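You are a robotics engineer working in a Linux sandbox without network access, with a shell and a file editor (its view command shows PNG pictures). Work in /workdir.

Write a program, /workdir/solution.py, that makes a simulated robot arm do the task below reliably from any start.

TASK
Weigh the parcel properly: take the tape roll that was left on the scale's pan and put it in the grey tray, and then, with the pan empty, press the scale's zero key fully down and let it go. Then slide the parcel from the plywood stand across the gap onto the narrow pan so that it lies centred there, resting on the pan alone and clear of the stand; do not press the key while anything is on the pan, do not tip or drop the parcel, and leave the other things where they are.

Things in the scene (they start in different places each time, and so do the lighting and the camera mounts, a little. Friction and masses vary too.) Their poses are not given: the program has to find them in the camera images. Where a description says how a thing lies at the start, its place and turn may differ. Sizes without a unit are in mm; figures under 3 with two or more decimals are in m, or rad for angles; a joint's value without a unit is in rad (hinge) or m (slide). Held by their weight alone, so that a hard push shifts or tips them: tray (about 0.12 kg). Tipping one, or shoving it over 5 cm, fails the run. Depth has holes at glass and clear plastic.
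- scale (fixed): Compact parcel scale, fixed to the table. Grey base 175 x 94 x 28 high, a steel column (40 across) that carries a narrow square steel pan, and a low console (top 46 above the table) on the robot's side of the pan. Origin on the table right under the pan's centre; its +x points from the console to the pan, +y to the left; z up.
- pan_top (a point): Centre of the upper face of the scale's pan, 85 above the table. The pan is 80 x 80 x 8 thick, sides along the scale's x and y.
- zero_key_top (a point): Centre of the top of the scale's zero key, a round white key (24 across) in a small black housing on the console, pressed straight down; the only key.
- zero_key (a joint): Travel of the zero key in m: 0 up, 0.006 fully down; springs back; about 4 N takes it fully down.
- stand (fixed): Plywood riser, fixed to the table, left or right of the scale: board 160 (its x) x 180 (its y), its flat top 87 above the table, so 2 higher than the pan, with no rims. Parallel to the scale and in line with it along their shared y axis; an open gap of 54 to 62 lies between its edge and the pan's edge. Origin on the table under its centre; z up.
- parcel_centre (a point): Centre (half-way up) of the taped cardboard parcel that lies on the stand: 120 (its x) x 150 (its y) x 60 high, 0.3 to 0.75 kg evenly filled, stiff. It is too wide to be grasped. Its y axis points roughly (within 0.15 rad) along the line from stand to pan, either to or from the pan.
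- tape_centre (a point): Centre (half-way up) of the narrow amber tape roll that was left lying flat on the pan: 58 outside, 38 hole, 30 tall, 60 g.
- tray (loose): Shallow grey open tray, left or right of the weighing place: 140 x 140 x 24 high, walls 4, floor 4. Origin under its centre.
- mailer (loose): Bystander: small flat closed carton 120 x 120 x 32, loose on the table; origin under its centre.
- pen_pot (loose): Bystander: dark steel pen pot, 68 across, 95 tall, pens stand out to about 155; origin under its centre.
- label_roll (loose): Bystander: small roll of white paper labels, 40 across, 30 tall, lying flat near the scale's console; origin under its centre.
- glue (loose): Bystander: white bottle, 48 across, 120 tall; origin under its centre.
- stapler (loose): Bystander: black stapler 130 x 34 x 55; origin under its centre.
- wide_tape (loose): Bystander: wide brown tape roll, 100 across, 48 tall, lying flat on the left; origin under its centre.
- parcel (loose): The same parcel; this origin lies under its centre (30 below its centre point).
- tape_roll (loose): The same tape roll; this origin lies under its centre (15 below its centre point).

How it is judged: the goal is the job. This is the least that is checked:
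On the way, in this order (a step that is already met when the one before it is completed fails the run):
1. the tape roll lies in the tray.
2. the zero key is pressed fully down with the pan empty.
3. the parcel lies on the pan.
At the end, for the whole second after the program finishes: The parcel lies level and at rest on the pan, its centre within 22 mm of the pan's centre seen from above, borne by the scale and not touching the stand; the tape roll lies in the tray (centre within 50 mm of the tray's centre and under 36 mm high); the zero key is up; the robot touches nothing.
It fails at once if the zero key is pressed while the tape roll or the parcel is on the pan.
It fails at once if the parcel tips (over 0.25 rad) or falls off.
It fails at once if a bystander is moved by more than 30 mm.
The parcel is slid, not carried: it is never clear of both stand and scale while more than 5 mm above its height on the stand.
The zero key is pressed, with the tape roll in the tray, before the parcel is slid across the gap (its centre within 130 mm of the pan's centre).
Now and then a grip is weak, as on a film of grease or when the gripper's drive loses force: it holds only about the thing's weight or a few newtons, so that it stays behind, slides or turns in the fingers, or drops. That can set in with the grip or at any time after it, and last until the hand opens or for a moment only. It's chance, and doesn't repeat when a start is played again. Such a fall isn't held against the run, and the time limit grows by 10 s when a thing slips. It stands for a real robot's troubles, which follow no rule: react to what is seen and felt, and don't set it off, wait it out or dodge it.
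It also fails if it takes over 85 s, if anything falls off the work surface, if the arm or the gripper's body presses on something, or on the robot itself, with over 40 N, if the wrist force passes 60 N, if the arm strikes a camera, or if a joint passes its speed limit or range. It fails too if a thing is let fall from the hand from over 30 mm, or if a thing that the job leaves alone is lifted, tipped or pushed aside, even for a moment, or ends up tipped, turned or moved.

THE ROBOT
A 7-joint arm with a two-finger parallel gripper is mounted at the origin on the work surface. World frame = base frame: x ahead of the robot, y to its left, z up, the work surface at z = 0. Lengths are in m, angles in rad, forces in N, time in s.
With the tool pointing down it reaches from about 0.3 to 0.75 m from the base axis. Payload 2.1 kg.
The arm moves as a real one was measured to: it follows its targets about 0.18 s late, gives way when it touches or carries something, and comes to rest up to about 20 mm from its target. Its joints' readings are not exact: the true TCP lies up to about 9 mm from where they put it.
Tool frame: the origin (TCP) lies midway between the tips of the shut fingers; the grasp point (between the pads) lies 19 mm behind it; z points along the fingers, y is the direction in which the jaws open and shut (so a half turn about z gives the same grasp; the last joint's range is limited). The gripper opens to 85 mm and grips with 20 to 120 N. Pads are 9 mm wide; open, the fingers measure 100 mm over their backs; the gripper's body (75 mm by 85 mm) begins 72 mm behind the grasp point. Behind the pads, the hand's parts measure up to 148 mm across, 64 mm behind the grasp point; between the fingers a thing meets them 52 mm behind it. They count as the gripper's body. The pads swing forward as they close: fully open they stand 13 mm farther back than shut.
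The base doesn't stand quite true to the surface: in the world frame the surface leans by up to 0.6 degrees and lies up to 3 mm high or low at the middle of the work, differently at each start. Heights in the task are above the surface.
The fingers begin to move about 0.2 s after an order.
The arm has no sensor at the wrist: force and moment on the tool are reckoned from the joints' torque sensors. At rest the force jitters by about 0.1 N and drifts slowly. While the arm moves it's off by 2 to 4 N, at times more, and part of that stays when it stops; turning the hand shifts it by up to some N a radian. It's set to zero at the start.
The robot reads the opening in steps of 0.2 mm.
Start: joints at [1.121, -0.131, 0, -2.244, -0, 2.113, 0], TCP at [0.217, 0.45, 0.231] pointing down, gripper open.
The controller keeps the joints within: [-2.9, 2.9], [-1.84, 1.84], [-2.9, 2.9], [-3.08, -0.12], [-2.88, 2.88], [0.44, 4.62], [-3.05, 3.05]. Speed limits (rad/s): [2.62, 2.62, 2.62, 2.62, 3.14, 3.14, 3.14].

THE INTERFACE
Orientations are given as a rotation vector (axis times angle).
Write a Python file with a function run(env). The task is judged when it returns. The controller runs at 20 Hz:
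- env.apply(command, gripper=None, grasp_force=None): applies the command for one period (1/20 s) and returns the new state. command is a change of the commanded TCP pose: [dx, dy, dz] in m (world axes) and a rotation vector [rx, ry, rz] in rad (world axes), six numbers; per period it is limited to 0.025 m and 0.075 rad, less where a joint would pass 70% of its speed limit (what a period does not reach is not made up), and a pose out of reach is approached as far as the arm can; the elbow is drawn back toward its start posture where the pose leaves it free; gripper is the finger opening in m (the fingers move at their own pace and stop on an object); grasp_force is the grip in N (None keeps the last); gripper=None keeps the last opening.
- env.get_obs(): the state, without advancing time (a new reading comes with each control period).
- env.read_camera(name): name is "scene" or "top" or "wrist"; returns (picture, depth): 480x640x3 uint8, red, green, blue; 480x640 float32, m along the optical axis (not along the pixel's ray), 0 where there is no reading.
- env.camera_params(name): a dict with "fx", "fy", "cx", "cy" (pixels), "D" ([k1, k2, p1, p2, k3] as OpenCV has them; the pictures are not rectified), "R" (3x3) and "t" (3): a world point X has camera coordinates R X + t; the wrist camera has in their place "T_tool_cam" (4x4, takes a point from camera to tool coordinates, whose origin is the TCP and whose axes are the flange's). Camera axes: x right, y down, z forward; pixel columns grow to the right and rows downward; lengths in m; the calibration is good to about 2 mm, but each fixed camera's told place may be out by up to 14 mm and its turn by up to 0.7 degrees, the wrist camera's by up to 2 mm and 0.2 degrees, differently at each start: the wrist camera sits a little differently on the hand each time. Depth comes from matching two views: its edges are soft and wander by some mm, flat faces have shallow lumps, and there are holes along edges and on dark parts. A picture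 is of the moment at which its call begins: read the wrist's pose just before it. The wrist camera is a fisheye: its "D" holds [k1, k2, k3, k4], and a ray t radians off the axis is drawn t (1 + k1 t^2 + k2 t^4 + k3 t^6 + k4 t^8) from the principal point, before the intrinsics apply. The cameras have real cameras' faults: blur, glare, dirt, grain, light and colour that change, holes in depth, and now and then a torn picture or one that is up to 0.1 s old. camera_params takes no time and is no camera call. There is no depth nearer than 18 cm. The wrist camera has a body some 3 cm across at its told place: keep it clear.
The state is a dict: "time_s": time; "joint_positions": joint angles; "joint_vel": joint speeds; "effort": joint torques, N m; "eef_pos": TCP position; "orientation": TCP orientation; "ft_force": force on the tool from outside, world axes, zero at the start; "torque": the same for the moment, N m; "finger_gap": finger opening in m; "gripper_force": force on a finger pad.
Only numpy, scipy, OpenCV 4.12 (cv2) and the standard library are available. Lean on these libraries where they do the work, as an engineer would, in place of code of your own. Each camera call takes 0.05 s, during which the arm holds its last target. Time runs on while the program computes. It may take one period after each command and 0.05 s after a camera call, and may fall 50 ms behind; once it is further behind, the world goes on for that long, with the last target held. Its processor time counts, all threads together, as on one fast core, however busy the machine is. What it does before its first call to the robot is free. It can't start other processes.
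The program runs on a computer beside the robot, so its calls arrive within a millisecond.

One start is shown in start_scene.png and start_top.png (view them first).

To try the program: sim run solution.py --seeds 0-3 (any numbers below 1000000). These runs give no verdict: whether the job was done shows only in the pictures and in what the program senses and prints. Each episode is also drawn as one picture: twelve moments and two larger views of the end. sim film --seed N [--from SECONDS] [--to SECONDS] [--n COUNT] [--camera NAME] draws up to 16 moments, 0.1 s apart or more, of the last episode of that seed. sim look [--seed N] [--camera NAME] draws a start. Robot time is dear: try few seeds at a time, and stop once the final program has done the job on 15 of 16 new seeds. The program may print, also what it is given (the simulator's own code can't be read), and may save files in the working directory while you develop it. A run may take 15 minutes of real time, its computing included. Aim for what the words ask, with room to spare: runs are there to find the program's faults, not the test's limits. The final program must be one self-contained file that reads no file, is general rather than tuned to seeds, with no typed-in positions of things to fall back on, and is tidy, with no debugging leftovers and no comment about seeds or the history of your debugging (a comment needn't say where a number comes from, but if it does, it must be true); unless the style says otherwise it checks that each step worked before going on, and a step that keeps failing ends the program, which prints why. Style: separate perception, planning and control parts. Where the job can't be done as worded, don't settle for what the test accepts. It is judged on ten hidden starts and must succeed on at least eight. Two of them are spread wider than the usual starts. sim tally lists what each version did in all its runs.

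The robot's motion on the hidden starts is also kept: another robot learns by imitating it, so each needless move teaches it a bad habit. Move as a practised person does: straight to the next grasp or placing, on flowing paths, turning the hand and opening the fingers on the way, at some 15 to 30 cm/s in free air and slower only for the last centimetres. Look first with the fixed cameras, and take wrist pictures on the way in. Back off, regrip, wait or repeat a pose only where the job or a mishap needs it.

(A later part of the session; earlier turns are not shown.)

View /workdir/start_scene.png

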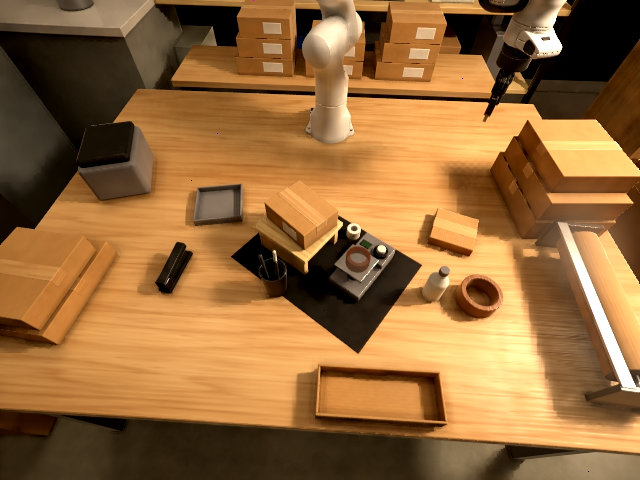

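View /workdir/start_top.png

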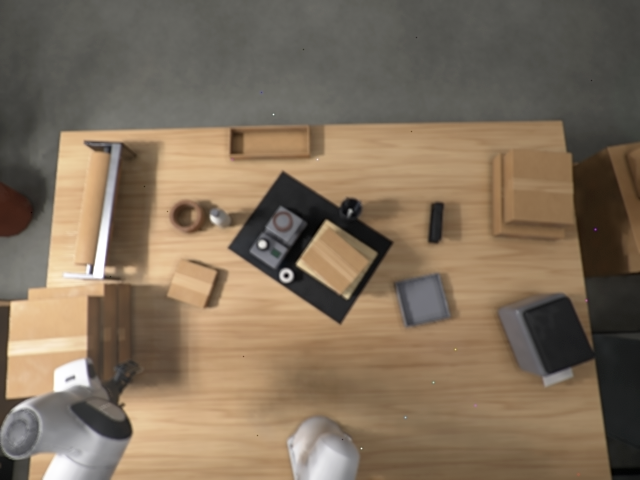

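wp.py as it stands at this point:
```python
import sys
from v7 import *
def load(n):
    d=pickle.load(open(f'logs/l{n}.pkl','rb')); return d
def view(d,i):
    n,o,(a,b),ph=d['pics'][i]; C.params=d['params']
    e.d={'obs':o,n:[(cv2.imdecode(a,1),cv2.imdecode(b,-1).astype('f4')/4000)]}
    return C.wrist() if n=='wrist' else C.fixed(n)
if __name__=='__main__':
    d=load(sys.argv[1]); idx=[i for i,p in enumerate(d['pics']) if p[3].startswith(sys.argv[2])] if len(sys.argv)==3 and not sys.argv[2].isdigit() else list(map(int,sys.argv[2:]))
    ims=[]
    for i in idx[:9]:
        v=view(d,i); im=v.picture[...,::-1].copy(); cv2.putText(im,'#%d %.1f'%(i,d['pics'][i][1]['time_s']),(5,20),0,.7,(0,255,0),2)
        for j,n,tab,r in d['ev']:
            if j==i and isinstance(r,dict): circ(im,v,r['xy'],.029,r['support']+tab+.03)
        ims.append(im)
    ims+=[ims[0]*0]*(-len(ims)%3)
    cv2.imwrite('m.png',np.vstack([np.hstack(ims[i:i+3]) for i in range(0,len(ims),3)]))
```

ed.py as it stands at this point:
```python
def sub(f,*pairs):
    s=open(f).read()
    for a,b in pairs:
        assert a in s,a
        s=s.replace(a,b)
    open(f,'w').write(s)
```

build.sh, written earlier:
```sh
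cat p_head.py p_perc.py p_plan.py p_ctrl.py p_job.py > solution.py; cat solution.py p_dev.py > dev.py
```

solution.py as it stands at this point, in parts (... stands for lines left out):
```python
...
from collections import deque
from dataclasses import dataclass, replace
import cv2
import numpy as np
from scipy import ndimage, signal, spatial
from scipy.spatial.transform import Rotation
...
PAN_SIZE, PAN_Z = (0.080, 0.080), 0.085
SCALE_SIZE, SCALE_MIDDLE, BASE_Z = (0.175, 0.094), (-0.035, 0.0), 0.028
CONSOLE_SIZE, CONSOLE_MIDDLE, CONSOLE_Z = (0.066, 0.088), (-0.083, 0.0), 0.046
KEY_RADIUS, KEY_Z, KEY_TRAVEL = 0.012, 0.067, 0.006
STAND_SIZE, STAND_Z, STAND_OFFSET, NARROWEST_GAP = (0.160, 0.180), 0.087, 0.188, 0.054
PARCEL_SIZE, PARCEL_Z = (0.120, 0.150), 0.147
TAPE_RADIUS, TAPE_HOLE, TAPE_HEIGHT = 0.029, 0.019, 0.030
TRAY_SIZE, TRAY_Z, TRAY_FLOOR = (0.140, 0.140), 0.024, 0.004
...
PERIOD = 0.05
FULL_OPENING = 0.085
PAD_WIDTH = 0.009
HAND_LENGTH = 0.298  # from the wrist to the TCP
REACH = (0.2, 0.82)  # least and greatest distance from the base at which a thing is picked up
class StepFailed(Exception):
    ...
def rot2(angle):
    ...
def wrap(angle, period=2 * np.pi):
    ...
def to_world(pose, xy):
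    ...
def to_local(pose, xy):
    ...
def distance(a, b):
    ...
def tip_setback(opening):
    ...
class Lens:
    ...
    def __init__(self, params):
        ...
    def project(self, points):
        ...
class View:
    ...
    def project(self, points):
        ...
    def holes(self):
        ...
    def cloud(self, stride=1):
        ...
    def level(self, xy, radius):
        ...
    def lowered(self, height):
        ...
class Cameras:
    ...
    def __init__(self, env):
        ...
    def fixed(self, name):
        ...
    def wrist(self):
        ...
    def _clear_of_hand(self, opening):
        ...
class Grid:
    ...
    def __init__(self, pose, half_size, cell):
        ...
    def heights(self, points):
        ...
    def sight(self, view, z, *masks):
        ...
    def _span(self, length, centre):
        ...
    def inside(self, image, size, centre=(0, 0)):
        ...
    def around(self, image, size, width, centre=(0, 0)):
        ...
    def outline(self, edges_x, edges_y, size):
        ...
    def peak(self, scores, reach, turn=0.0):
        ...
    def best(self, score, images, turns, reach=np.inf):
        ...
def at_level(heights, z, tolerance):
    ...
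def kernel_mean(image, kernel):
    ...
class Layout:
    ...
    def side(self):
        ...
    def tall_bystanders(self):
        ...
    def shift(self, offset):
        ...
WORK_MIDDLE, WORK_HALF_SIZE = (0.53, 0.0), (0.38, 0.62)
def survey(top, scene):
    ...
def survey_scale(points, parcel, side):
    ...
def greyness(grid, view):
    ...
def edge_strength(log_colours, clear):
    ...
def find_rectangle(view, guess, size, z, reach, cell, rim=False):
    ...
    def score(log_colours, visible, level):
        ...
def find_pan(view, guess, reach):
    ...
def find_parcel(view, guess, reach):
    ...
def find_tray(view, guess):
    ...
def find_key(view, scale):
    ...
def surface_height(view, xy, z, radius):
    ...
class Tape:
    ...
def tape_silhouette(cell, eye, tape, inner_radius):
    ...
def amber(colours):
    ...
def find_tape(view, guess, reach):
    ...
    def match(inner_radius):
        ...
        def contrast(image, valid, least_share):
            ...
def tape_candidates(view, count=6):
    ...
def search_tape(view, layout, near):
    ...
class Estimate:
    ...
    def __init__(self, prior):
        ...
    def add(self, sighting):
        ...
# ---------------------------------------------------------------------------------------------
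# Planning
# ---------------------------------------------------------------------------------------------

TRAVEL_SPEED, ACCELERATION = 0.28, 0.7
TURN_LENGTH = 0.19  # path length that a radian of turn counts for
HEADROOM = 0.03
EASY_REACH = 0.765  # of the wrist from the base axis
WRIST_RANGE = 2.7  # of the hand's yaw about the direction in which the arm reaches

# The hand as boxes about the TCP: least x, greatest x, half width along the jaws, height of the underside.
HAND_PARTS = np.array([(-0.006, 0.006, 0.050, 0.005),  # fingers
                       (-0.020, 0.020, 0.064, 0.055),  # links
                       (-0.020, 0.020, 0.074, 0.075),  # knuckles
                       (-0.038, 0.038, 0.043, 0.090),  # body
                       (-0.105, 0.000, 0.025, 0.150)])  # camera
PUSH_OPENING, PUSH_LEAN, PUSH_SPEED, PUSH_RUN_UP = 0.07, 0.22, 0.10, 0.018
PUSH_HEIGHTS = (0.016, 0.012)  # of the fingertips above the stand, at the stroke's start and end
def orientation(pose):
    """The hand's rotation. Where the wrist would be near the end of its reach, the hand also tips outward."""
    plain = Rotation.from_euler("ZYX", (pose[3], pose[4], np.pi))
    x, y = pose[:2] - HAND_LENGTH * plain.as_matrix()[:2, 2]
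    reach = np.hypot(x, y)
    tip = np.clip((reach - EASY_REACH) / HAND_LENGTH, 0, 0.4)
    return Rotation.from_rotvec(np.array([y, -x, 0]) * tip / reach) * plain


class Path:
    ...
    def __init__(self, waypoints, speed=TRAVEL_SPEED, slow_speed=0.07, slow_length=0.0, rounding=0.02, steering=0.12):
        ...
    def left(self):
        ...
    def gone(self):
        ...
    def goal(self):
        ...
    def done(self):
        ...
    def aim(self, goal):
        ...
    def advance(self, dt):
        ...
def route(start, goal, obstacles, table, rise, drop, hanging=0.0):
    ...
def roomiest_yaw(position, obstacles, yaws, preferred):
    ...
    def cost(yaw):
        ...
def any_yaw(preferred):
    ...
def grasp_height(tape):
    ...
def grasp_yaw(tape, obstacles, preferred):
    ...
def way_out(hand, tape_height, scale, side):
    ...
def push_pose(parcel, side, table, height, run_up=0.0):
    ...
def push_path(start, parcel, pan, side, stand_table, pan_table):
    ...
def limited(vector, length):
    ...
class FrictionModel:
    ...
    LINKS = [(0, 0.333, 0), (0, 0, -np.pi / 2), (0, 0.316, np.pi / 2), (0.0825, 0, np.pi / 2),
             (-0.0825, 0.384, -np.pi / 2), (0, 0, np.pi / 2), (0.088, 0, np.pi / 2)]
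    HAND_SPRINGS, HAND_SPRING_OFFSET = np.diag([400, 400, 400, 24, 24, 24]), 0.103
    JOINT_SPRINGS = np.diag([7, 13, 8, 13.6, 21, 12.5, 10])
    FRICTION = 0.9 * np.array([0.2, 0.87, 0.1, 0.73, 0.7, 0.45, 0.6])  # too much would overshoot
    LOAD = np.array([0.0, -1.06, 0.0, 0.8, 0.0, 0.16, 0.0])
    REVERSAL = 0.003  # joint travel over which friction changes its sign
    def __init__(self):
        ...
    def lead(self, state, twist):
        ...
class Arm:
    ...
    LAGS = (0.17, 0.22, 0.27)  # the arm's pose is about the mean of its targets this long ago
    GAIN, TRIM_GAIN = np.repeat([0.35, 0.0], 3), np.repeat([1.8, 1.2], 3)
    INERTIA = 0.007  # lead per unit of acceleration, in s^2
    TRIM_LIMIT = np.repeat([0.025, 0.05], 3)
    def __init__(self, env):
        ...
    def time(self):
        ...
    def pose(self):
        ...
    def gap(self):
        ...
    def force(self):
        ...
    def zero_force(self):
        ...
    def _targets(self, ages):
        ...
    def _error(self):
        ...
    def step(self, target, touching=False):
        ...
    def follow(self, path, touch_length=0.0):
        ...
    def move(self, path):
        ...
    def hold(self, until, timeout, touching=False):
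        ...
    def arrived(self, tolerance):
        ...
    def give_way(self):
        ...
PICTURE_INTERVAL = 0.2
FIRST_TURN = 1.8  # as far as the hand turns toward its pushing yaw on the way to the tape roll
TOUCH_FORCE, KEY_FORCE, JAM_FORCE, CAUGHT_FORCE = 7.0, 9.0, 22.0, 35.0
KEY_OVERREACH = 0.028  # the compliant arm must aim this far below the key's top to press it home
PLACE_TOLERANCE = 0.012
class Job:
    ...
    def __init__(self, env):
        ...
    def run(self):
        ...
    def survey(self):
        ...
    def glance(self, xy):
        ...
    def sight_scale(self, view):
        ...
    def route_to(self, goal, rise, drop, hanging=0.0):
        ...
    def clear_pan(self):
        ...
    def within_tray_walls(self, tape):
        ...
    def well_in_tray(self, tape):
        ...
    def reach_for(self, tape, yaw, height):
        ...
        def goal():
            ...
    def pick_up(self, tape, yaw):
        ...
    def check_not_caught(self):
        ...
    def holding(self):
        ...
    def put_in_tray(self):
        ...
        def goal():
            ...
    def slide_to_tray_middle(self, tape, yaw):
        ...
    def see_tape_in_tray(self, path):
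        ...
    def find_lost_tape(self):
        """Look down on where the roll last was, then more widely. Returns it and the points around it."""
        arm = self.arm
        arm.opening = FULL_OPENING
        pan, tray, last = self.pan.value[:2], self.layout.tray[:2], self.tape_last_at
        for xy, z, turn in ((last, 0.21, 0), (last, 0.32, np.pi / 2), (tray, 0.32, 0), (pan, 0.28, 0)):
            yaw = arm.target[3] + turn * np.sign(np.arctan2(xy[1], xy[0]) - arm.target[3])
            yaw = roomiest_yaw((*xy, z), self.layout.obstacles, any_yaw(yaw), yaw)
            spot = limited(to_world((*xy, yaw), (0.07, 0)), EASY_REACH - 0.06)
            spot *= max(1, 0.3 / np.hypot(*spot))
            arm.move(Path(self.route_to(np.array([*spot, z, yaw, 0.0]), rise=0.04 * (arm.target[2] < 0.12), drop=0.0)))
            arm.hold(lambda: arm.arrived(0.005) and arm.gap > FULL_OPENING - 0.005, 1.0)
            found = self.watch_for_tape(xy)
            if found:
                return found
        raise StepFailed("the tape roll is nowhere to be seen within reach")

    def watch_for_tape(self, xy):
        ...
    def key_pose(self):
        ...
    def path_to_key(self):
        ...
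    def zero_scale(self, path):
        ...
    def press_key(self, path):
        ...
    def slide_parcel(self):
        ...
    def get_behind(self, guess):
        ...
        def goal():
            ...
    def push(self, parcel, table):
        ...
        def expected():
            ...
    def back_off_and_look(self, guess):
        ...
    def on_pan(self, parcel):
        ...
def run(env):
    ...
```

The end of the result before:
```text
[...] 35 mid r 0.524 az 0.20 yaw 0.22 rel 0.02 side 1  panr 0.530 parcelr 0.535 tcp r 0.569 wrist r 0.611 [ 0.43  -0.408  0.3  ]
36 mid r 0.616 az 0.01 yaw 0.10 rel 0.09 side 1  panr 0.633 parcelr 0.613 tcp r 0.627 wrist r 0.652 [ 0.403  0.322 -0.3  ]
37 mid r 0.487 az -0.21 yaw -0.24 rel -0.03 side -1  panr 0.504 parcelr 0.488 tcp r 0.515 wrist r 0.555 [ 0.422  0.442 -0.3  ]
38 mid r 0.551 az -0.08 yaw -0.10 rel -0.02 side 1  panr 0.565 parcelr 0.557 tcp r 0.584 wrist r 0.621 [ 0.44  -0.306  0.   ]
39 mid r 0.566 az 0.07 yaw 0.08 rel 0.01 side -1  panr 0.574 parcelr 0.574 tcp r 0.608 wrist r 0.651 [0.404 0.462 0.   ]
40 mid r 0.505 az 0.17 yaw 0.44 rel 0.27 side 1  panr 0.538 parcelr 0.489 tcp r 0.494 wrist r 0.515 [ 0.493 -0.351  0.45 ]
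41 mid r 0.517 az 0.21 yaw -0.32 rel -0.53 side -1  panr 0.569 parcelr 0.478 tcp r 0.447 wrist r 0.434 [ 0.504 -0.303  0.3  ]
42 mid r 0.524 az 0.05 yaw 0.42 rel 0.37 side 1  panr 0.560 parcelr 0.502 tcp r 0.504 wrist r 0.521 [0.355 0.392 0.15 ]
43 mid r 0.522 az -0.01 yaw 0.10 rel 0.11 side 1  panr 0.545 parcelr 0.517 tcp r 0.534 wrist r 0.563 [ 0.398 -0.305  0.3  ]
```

```bash
cd /workdir; cat > v11.py <<'E'
from wp import *
import glob
ims=[]
for k in range(16,44):
    e.d=pickle.load(open(f'data/s{k}.pkl','rb')); C.params={n:e.camera_params(n) for n in C.params}
    top=C.fixed('top'); l=survey(top,C.fixed('scene')); im=top.picture[...,::-1].copy()
    draw(im,top,l.parcel,PARCEL_SIZE,PARCEL_Z);draw(im,top,l.scale,PAN_SIZE,PAN_Z);draw(im,top,l.tray,TRAY_SIZE,TRAY_Z); ims.append(im[160:380,120:510])
cv2.imwrite('m.png',np.vstack([np.hstack(ims[i:i+4]) for i in range(0,28,4)]))
for f in glob.glob('logs/*'):
    d=pickle.load(open(f,'rb')); print(f,[(round(d['pics'][i][1]['eef_pos'][2]*1e3),None if r is None else round(distance(r,d['layout']['tray'])*1e3)) for i,n,_,r in d['ev'] if n=='find_tray'][-6:])
E
python3 v11.py
```

View /workdir/m.png

```text
logs/l5666.pkl [(116, 8), (108, 8), (99, 6), (90, 6), (76, 6)]
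logs/l42.pkl [(209, 8), (101, 3), (129, 3), (123, 3), (106, 0), (92, 0)]
logs/l9381.pkl [(192, None), (170, None), (143, 21), (113, 0), (91, 0)]
logs/l76.pkl [(24, 7), (36, 4), (77, 0), (120, 0), (122, 0), (98, 0)]
logs/l25.pkl [(125, 3), (113, 0), (105, 0), (96, 3), (82, 0)]
logs/l7951.pkl [(167, None), (149, None), (128, 16), (108, 6), (89, 3)]
logs/l7003.pkl [(210, 16), (129, None), (120, None), (114, None), (104, 12), (92, 2)]
logs/l8325.pkl [(192, 5), (170, 5), (140, 3), (109, 3)]
logs/l6690.pkl [(186, None), (41, 4), (59, 4), (70, 2), (78, 3), (78, 3)]
logs/l1088.pkl [(118, 5), (110, 2), (98, 3), (88, 17)]
logs/l2813.pkl [(8, None), (20, None), (47, None), (64, None), (73, 7)]
logs/l6341.pkl [(116, 6), (109, 3), (103, 3), (94, 0), (210, 0)]
logs/l6890.pkl [(111, 3), (102, 2), (95, 2), (87, 2), (77, 4)]
logs/l7203.pkl [(129, 16), (130, 18), (118, 15), (108, 16), (97, 2), (82, 3)]
logs/l6142.pkl [(100, 12), (128, 8), (143, 7), (139, 5), (110, 8), (209, 0)]
logs/l9414.pkl [(209, 3), (73, 0), (82, 11), (81, 0), (81, 3), (81, 0)]
logs/l730.pkl [(210, 4), (113, None), (137, None), (130, None), (111, 2), (88, 3)]
logs/l7716.pkl [(209, None), (138, None), (126, None), (116, None), (102, 3), (83, 3)]
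logs/l6226.pkl [(213, 5), (16, None), (17, None), (34, None), (65, None), (82, 11)]
logs/l300.pkl [(129, 3), (118, 3), (110, 3), (97, 1), (84, 1)]
```

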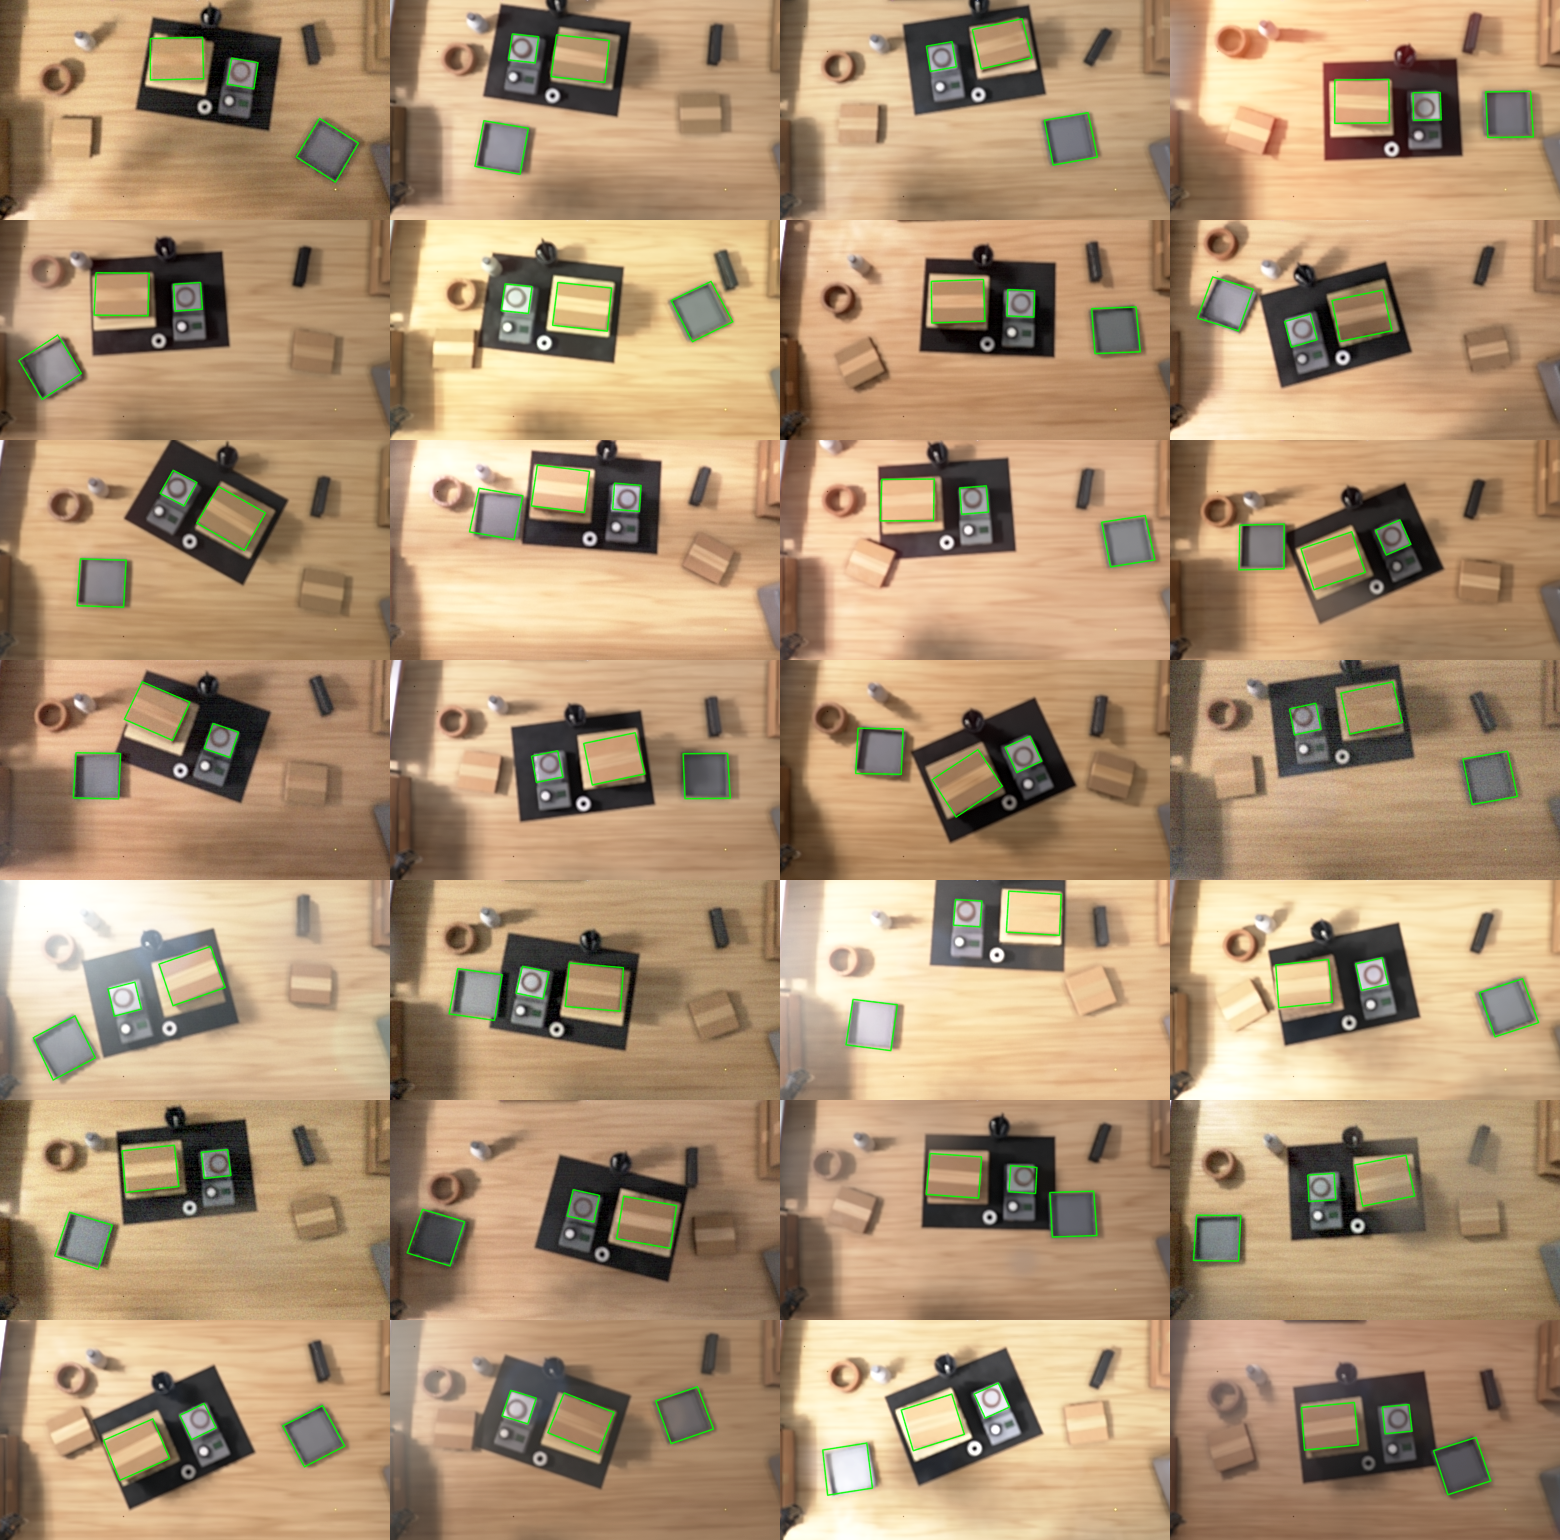

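```bash
cd /workdir; python3 - <<'E'
from ed import sub
sub('p_plan.py',("EASY_REACH = 0.765  # of the wrist from the base axis","EASY_REACH = (0.32, 0.765)  # of the wrist from the base axis"),
("near the end of its reach, the hand also tips outward.","outside its easy reach, the hand also tips to spare it."),
("np.clip((reach - EASY_REACH) / HAND_LENGTH, 0, 0.4)","np.clip((reach - np.clip(reach, *EASY_REACH)) / HAND_LENGTH, -0.4, 0.4)"))
sub('p_job.py',("""            spot = limited(to_world((*xy, yaw), (0.07, 0)), EASY_REACH - 0.06)
            spot *= max(1, 0.3 / np.hypot(*spot))
""","""            spot = to_world((*xy, yaw), (0.07, 0))  # puts the camera over xy
            spot *= np.clip(np.hypot(*spot), EASY_REACH[0], EASY_REACH[1] - 0.06) / np.hypot(*spot)
"""))
E
sh build.sh; cat > v12.py <<'E'
from wp import *
exec(open('p_plan.py').read())
out=[]
for k in range(44):
    e.d=pickle.load(open(f'data/s{k}.pkl','rb')); C.params={n:e.camera_params(n) for n in C.params}
    l=survey(C.fixed('top'),C.fixed('scene')); x,y=(to_local(l.scale,l.obstacles[:,:2])*(1,l.side)).T
    ob=l.obstacles[~((x>-.14)&(x<.095)&(y>-.07)&(y<.292))&(l.obstacles[:,2]>.07)]
    p=push_path(push_pose(l.parcel,l.side,0,.016,.018),l.parcel,l.scale,l.side,0,0); best=(1,)
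    for j,q in enumerate(p.poses[::5]):
        loc=orientation(q).inv().apply(ob-q[:3])
        for a,b,w,u in HAND_PARTS:
            r=np.max([np.maximum(a-loc[:,0],loc[:,0]-b),abs(loc[:,1])-w,u+loc[:,2]],0); 
            if r.min()<best[0]: best=(r.min(),j,u,ob[r.argmin(),2])
    out.append((round(best[0]*1e3),k,best[1],float(best[2]),round(float(best[3]),3)))
print(sorted(out)[:10])
E
python3 v12.py; awk 'length>120{print FILENAME": "FNR": "length}' solution.py; sed -n '/^# Planning/,$p' solution.py | sed -n '/^def way_out/,/^def push_pose/p;/^# The job/,$p'
```

```text
[(-1, 28, 0, 0.005, 0.1), (41, 20, 1, 0.075, 0.116), (48, 36, 0, 0.055, 0.087), (49, 8, 0, 0.09, 0.116), (54, 31, 19, 0.055, 0.076), (57, 25, 22, 0.005, 0.074), (58, 4, 20, 0.005, 0.074), (58, 9, 22, 0.055, 0.08), (59, 2, 14, 0.055, 0.073), (59, 18, 20, 0.055, 0.072)]
solution.py: 201: 121
solution.py: 222: 122
solution.py: 612: 122
solution.py: 734: 122
solution.py: 784: 123
solution.py: 786: 122
solution.py: 1104: 126
def way_out(hand, tape_height, scale, side):
    """Waypoints that bring a held roll out from under the stand's board, where it cannot go straight up."""
    stand = np.r_[to_world(scale, (0, side * STAND_OFFSET)), scale[2]]
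    place, free = to_local(stand, hand[:2]), np.divide(STAND_SIZE, 2) + TAPE_RADIUS + 0.008
    if tape_height > BASE_Z + 0.01 or np.any(abs(place) > free):
        return [hand]
    axis = np.argmin(free - abs(place))
    if axis == 1 and side * place[1] < 0:
        place[0] = -free[0]  # along the gap beside the scale, toward the robot
    else:
        place[axis] = np.sign(place[axis]) * free[axis]
    raised = hand + (0, 0, max(0.036 - tape_height, 0.005), 0, 0)
    return [hand, raised, np.r_[to_world(stand, place), raised[2:]]]


def push_pose(parcel, side, table, height, run_up=0.0):
# The job
# ---------------------------------------------------------------------------------------------

PICTURE_INTERVAL = 0.2
PATIENCE = 1.2  # how long the hand hovers for a thing that it has not yet seen well
FIRST_TURN = 1.8  # as far as the hand turns toward its pushing yaw on the way to the tape roll
TOUCH_FORCE, KEY_FORCE, JAM_FORCE, CAUGHT_FORCE = 7.0, 9.0, 22.0, 35.0
KEY_OVERREACH = 0.028  # the compliant arm must aim this far below the key's top to press it home
PLACE_TOLERANCE = 0.012


class Job:
    """The steps in their order, each checked before the next begins."""

    def __init__(self, env):
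        self.cameras = Cameras(env)
        self.arm = Arm(env)
        self.layout = self.survey()
        self.side = self.layout.side
        self.push_yaw = self.layout.scale[2] + self.side * np.pi / 2
        self.pan, self.pan_table = Estimate(self.layout.scale.copy()), Estimate(0.0)
        self.key_offset = Estimate(None)  # from the pan's centre
        self.last_picture = -np.inf
        self.tape_last_at = self.pan.value[:2]
        self.grip_height = 0.0  # of the TCP above the roll's underside

    def run(self):
        self.zero_scale(self.clear_pan())
        self.slide_parcel()

    # Looking

    def survey(self):
        for _ in range(4):
            layout = survey(self.cameras.fixed("top"), self.cameras.fixed("scene"))
            if layout:
                return layout
        raise StepFailed("the fixed cameras do not show the scale, the parcel and the tray")

    def glance(self, xy):
        """A wrist view levelled on the table around xy; None if the last one is still fresh."""
        if self.arm.time - self.last_picture < PICTURE_INTERVAL - 0.01:
            return None
        self.last_picture = self.arm.time
        return self.cameras.wrist().level(xy, 0.28)

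    def sight_scale(self, view):
        """Refine the places of pan and key, and move the rough layout along with them."""
        self.pan_table.add(view.table)
        pan = find_pan(view, self.pan.value, 0.04 if self.pan.sightings < 3 else 0.02)
        key = None if pan is None else find_key(view, pan)
        self.pan.add(pan)
        self.key_offset.add(None if key is None else key - pan[:2])
        self.layout.shift(self.pan.value[:2] - self.layout.scale[:2])

    def route_to(self, goal, rise, drop, hanging=0.0):
        return route(self.arm.target, goal, self.layout.obstacles, self.pan_table.value, rise, drop, hanging)

    # Step 1: the tape roll goes into the tray

    def clear_pan(self):
        """Returns the path to the key, on which the hand is under way by the time the roll is checked."""
        tape, start_yaw = Tape(self.pan.value[:2], PAN_Z), self.arm.target[3]
        yaw = np.clip(self.push_yaw, start_yaw - FIRST_TURN, start_yaw + FIRST_TURN)
        for _ in range(5):
            if tape.axis is None and self.within_tray_walls(tape):
                placed = self.slide_to_tray_middle(tape, yaw)
            else:
                placed = self.pick_up(tape, yaw) and self.put_in_tray()
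            if placed:
                path = self.path_to_key()
                if self.see_tape_in_tray(path):
                    return path
            tape, surroundings = self.find_lost_tape()
            if self.well_in_tray(tape):
                return self.path_to_key()
            yaw = grasp_yaw(tape, surroundings, self.arm.target[3])
        raise StepFailed("the tape roll could not be brought into the tray")

    def within_tray_walls(self, tape):
        inside = np.all(abs(to_local(self.layout.tray, tape.xy)) < TRAY_SIZE[0] / 2 - TAPE_HOLE)
        return inside and tape.support < TRAY_Z / 2

    def well_in_tray(self, tape):
        return self.within_tray_walls(tape) and distance(tape.xy, self.layout.tray) < 0.041

    def reach_for(self, tape, yaw, height):
        """Come down on the roll, guided by the wrist camera, until the TCP is `height` above its support.

        Returns the support's world height, or None if the roll is not there or something is in the way.
        """
        arm = self.arm
        on_pan = tape.support == PAN_Z and distance(tape.xy, self.pan.value) < PAN_SIZE[0] / 2
        place, table = Estimate(tape.xy), Estimate(self.pan_table.value)

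        def goal():
            return np.array([*place.value, table.value + tape.support + height, yaw, 0.0])
        path = Path(self.route_to(goal(), rise=0.0, drop=0.08), slow_length=0.035)
        for _ in arm.follow(path):
            self.tape_last_at = place.value
            if path.left > 0.1:
                arm.zero_force()
            elif arm.force[2] > (TOUCH_FORCE if path.left < 0.03 else 2 * TOUCH_FORCE):
                arm.give_way()
                break
            view = self.glance(place.value) if 0.025 < path.left < 0.26 else None
            if view:
                table.add(view.table)
                if on_pan:
                    self.sight_scale(view)
                seen = find_tape(view, replace(tape, xy=place.value), 0.045 if place.sightings < 2 else 0.025)
                place.add(seen and seen.xy)
                path.aim(goal())
            if path.left < 0.045 and place.sightings < 2 and path.wait() > PATIENCE:
                return None
        arm.hold(lambda: arm.arrived(0.005), 0.6)
        return table.value + tape.support if arm.pose[2] - goal()[2] < 0.016 else None

    def pick_up(self, tape, yaw):
        arm = self.arm
        arm.opening = FULL_OPENING
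        support = self.reach_for(tape, yaw, grasp_height(tape))
        if support is None:
            return False
        arm.opening = 0.0
        widest = 2 * TAPE_RADIUS + 0.008
        arm.hold(lambda: (arm.gap < widest and arm.state["gripper_force"] > 0.5 * arm.grip) or not self.holding(), 1.0)
        self.grip_height = arm.pose[2] - support
        if arm.gap > widest or not self.holding():
            return False
        waypoints = way_out(arm.target, tape.support, self.pan.value, self.side)
        if len(waypoints) > 1:
            arm.zero_force()
            for _ in arm.follow(Path(waypoints, speed=0.08, rounding=0.005)):
                self.check_not_caught()
        return True

    def check_not_caught(self):
        if np.linalg.norm(self.arm.force) > CAUGHT_FORCE:
            self.arm.give_way()
            self.arm.step(self.arm.target)
            raise StepFailed("the tape roll caught on something")

    def holding(self):
        """A weak grip shows no force, so only fingers that are nearly shut count as empty."""
        arm = self.arm
        return arm.gap > TAPE_HEIGHT * 0.6 or (arm.gap > 0.005 and arm.state["gripper_force"] > 5)

    def put_in_tray(self):
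        arm = self.arm
        tray, table = Estimate(self.layout.tray), Estimate(self.pan_table.value)
        yaw = (arm.target[3] + self.push_yaw) / 2
        yaw = roomiest_yaw((*tray.value[:2], TRAY_Z + 0.005), self.layout.obstacles, any_yaw(yaw), yaw)

        def goal():
            return np.array([*tray.value[:2], table.value + TRAY_FLOOR + self.grip_height, yaw, 0.0])
        path = Path(self.route_to(goal(), rise=0.045, drop=0.07, hanging=0.015), slow_speed=0.05, slow_length=0.025)
        width = arm.gap
        arm.zero_force()
        for _ in arm.follow(path, touch_length=0.008):
            if not self.holding():
                print("The tape roll slipped from the fingers.")
                return False
            if arm.gap > width - 0.005:
                self.tape_last_at = arm.target[:2]
            if path.gone < 0.08:
                self.check_not_caught()
            elif path.left > 0.025:
                arm.zero_force()
            elif arm.force[2] > TOUCH_FORCE:
                arm.give_way()
                break
            view = self.glance(tray.value[:2]) if 0.04 < path.left < 0.25 else None
            if view:
                table.add(view.table)
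                tray.add(find_tray(view, self.layout.tray))
                path.aim(goal())
            if path.left < 0.06 and not tray.sightings and path.wait() > PATIENCE:
                raise StepFailed("the wrist camera does not find the tray")
        self.layout.tray = tray.value.copy()
        arm.opening = min(arm.gap + 0.02, FULL_OPENING)
        arm.hold(lambda: arm.gap > arm.opening - 0.014, 1.0, touching=True)
        return True

    def slide_to_tray_middle(self, tape, yaw):
        """A roll that fell into a corner leaves no room for a grasp: draw it out with shut fingers in its hole."""
        arm = self.arm
        arm.opening = 0.0
        if self.reach_for(tape, yaw, 0.012) is None:
            return False
        arm.move(Path([arm.target, (*self.layout.tray[:2], *arm.target[2:])], speed=0.08))
        return True

    def see_tape_in_tray(self, path):
        """Look back at the roll while the hand leaves the tray."""
        released = Tape(self.arm.target[:2], TRAY_FLOOR)
        self.tape_last_at = released.xy
        for _ in self.arm.follow(path):
            view = self.glance(released.xy) if path.gone > 0.04 else None
            tape = view and find_tape(view, released, 0.03)
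            if tape and self.well_in_tray(tape):
                return True
            if path.gone > 0.18:
                break
        return False

    def find_lost_tape(self):
        """Look down on where the roll last was, then more widely. Returns it and the points around it."""
        arm = self.arm
        arm.opening = FULL_OPENING
        pan, tray, last = self.pan.value[:2], self.layout.tray[:2], self.tape_last_at
        for xy, z, turn in ((last, 0.21, 0), (last, 0.32, np.pi / 2), (tray, 0.32, 0), (pan, 0.28, 0)):
            yaw = arm.target[3] + turn * np.sign(np.arctan2(xy[1], xy[0]) - arm.target[3])
            yaw = roomiest_yaw((*xy, z), self.layout.obstacles, any_yaw(yaw), yaw)
            spot = to_world((*xy, yaw), (0.07, 0))  # puts the camera over xy
            spot *= np.clip(np.hypot(*spot), EASY_REACH[0], EASY_REACH[1] - 0.06) / np.hypot(*spot)
            arm.move(Path(self.route_to(np.array([*spot, z, yaw, 0.0]), rise=0.04 * (arm.target[2] < 0.12), drop=0.0)))
            arm.hold(lambda: arm.arrived(0.005) and arm.gap > FULL_OPENING - 0.005, 1.0)
            found = self.watch_for_tape(xy)
            if found:
                return found
        raise StepFailed("the tape roll is nowhere to be seen within reach")

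    def watch_for_tape(self, xy):
        """The roll, once two pictures show it in one place, and the points around it; None if it is not in view."""
        earlier, misses = None, 0
        for _ in range(12):
            view = self.cameras.wrist().level(xy, 0.28)
            tape = view and search_tape(view, self.layout, self.tape_last_at)
            if tape and earlier and distance(tape.xy, earlier.xy) < 0.006:
                tray = find_tray(view, self.layout.tray)
                self.layout.tray = self.layout.tray if tray is None else tray
                return tape, view.cloud(3)
            earlier, misses = tape or earlier, misses + (tape is None)
            if misses >= 2 + bool(earlier):
                break
        return None

    # Step 2: the zero key

    def key_pose(self):
        """Shut fingertips aimed through the key, or at the console until the key has been seen."""
        pan, offset = self.pan.value, self.key_offset.value
        xy = to_world(pan, CONSOLE_MIDDLE) if offset is None else pan[:2] + offset
        return np.array([*xy, self.pan_table.value + KEY_Z - KEY_OVERREACH, self.push_yaw, 0.0])

    def path_to_key(self):
        waypoints = self.route_to(self.key_pose(), rise=0.07 * (self.arm.target[2] < 0.1),
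                                  drop=KEY_OVERREACH + (0.13 if self.key_offset.value is None else 0.075))
        return Path(waypoints, slow_speed=0.045, slow_length=KEY_OVERREACH + 0.014)

    def zero_scale(self, path):
        for _ in range(3):
            if self.press_key(path):
                return
            path = self.path_to_key()
        raise StepFailed("the zero key was not felt to go fully down")

    def press_key(self, path):
        arm = self.arm
        tape_sightings = 0
        for _ in arm.follow(path, touch_length=KEY_OVERREACH + 0.002):
            if arm.pose[2] > TRAY_Z + 2 * TAPE_RADIUS:
                arm.opening = 0.0
            if path.left > KEY_OVERREACH + 0.002:
                arm.zero_force()
            elif arm.force[2] > KEY_FORCE:
                break
            view = self.glance(self.pan.value[:2]) if 0.05 < path.left < 0.25 else None
            if view:
                self.sight_scale(view)
                tape = find_tape(view, Tape(self.pan.value[:2], PAN_Z), 0.03)
                tape_sightings += tape is not None and tape.score > 0.8
                path.aim(self.key_pose())
            if tape_sightings > 1:
                raise StepFailed("the pan is not empty")
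            if path.left < KEY_OVERREACH + 0.09 and self.key_offset.value is None and path.wait() > PATIENCE:
                return False
        pressed = arm.hold(lambda: arm.force[2] > KEY_FORCE, 0.4, touching=True)
        arm.give_way()
        sunk = self.pan_table.value + KEY_Z - arm.pose[2]
        return pressed and KEY_TRAVEL - 0.004 < sunk < KEY_TRAVEL + 0.010 and distance(arm.pose, path.goal) < 0.7 * KEY_RADIUS

    # Step 3: the parcel goes onto the pan

    def slide_parcel(self):
        parcel = self.layout.parcel
        for _ in range(3):
            parcel, table = self.get_behind(parcel)
            parcel = self.back_off_and_look(self.push(parcel, table))
            if self.on_pan(parcel):
                return
            across, along = to_local(self.pan.value, parcel[:2]) * (1, self.side)
            if along < 2 * abs(across):
                break
        raise StepFailed(f"the parcel lies {1000 * distance(parcel, self.pan.value):.0f} mm off the pan's centre")

    def get_behind(self, guess):
        """Pass over the parcel and come down behind it. Returns its pose and the table's height there."""
        arm = self.arm
        parcel, table = Estimate(guess), Estimate(self.pan_table.value)

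        def goal():
            return push_pose(parcel.value, self.side, table.value, PUSH_HEIGHTS[0], PUSH_RUN_UP)
        path = Path(self.route_to(goal(), rise=0.0, drop=0.09), slow_speed=0.10, slow_length=0.06)
        for _ in arm.follow(path):
            if arm.pose[2] > self.pan_table.value + PAN_Z + 0.02:
                arm.opening = PUSH_OPENING
            view = self.glance(goal()[:2]) if 0.015 < path.left < 0.17 else None
            if view:
                table.add(view.table)
                parcel.add(find_parcel(view, parcel.value, 0.03))
                path.aim(goal())
            if path.left < 0.06 and parcel.sightings < 2 and path.wait() > PATIENCE:
                raise StepFailed("the wrist camera does not find the parcel")
        return parcel.value, table.value

    def push(self, parcel, table):
        """Slide the parcel, steering by where it is seen to sit at the fingers. Returns where it should be."""
        arm, pan = self.arm, self.pan.value
        path = push_path(arm.target, parcel, pan, self.side, table, self.pan_table.value)
        end = path.goal
        seat = Estimate(to_local(end[[0, 1, 3]], pan[:2]))  # the parcel's centre in the hand's frame

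        def expected():
            hand = arm.pose[[0, 1, 3]]
            return np.r_[to_world(hand, seat.value), hand[2] - self.side * np.pi / 2]
        arm.zero_force()
        for _ in arm.follow(path, touch_length=path.left - PUSH_RUN_UP):
            if np.linalg.norm(arm.force) > JAM_FORCE:
                print("The parcel caught on something.")
                arm.give_way()
                return expected()
            view = self.glance(arm.pose[:2]) if path.gone > PUSH_RUN_UP + 0.04 and path.left > 0.02 else None
            seen = view and find_parcel(view, expected(), 0.016)
            if seen is not None:
                seat.add(to_local(arm.pose[[0, 1, 3]], seen[:2]))
                if seat.sightings > 1:
                    path.aim(np.r_[pan[:2] - rot2(end[3]) @ seat.value, end[2:]])
        arm.hold(lambda: distance(arm.pose, arm.target) < 0.003, 0.5, touching=True)
        return expected()

    def back_off_and_look(self, guess):
        """Draw the fingers back and up, clear of the parcel, and measure where it lies."""
        arm = self.arm
        back = arm.target + (*(rot2(arm.target[3]) @ (0.02, 0)), 0.002, 0, 0)
        arm.move(Path([arm.target, back, back + (0, 0, 0.09, 0, 0)], speed=0.2, rounding=0.008))
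        arm.hold(lambda: arm.arrived(0.008), 0.5)
        parcel, top = Estimate(None), Estimate(None)
        for _ in range(3):
            view = self.cameras.wrist().level(guess[:2], 0.28)
            parcel.add(view and find_parcel(view, guess, 0.03))
            top.add(view and surface_height(view, guess[:2], PARCEL_Z, 0.04))
        if parcel.value is None or (top.value is not None and abs(top.value - PARCEL_Z) > 0.008):
            raise StepFailed("the parcel is not seen lying level after the push")
        return parcel.value

    def on_pan(self, parcel):
        """Centred on the pan, with every corner short of the stand."""
        corners = to_world(parcel, np.array([(-1, -1), (-1, 1), (1, -1), (1, 1)]) * PARCEL_SIZE / 2)
        tail = np.max(self.side * to_local(self.pan.value, corners)[:, 1])
        return distance(parcel, self.pan.value) < PLACE_TOLERANCE and tail < PAN_SIZE[1] / 2 + NARROWEST_GAP - 0.005


def run(env):
    try:
        Job(env).run()
        print("Done: the tape roll is in the tray, the scale is zeroed and the parcel is on the pan.")
    except StepFailed as failure:
        print(f"Stopped: {failure}.")
```

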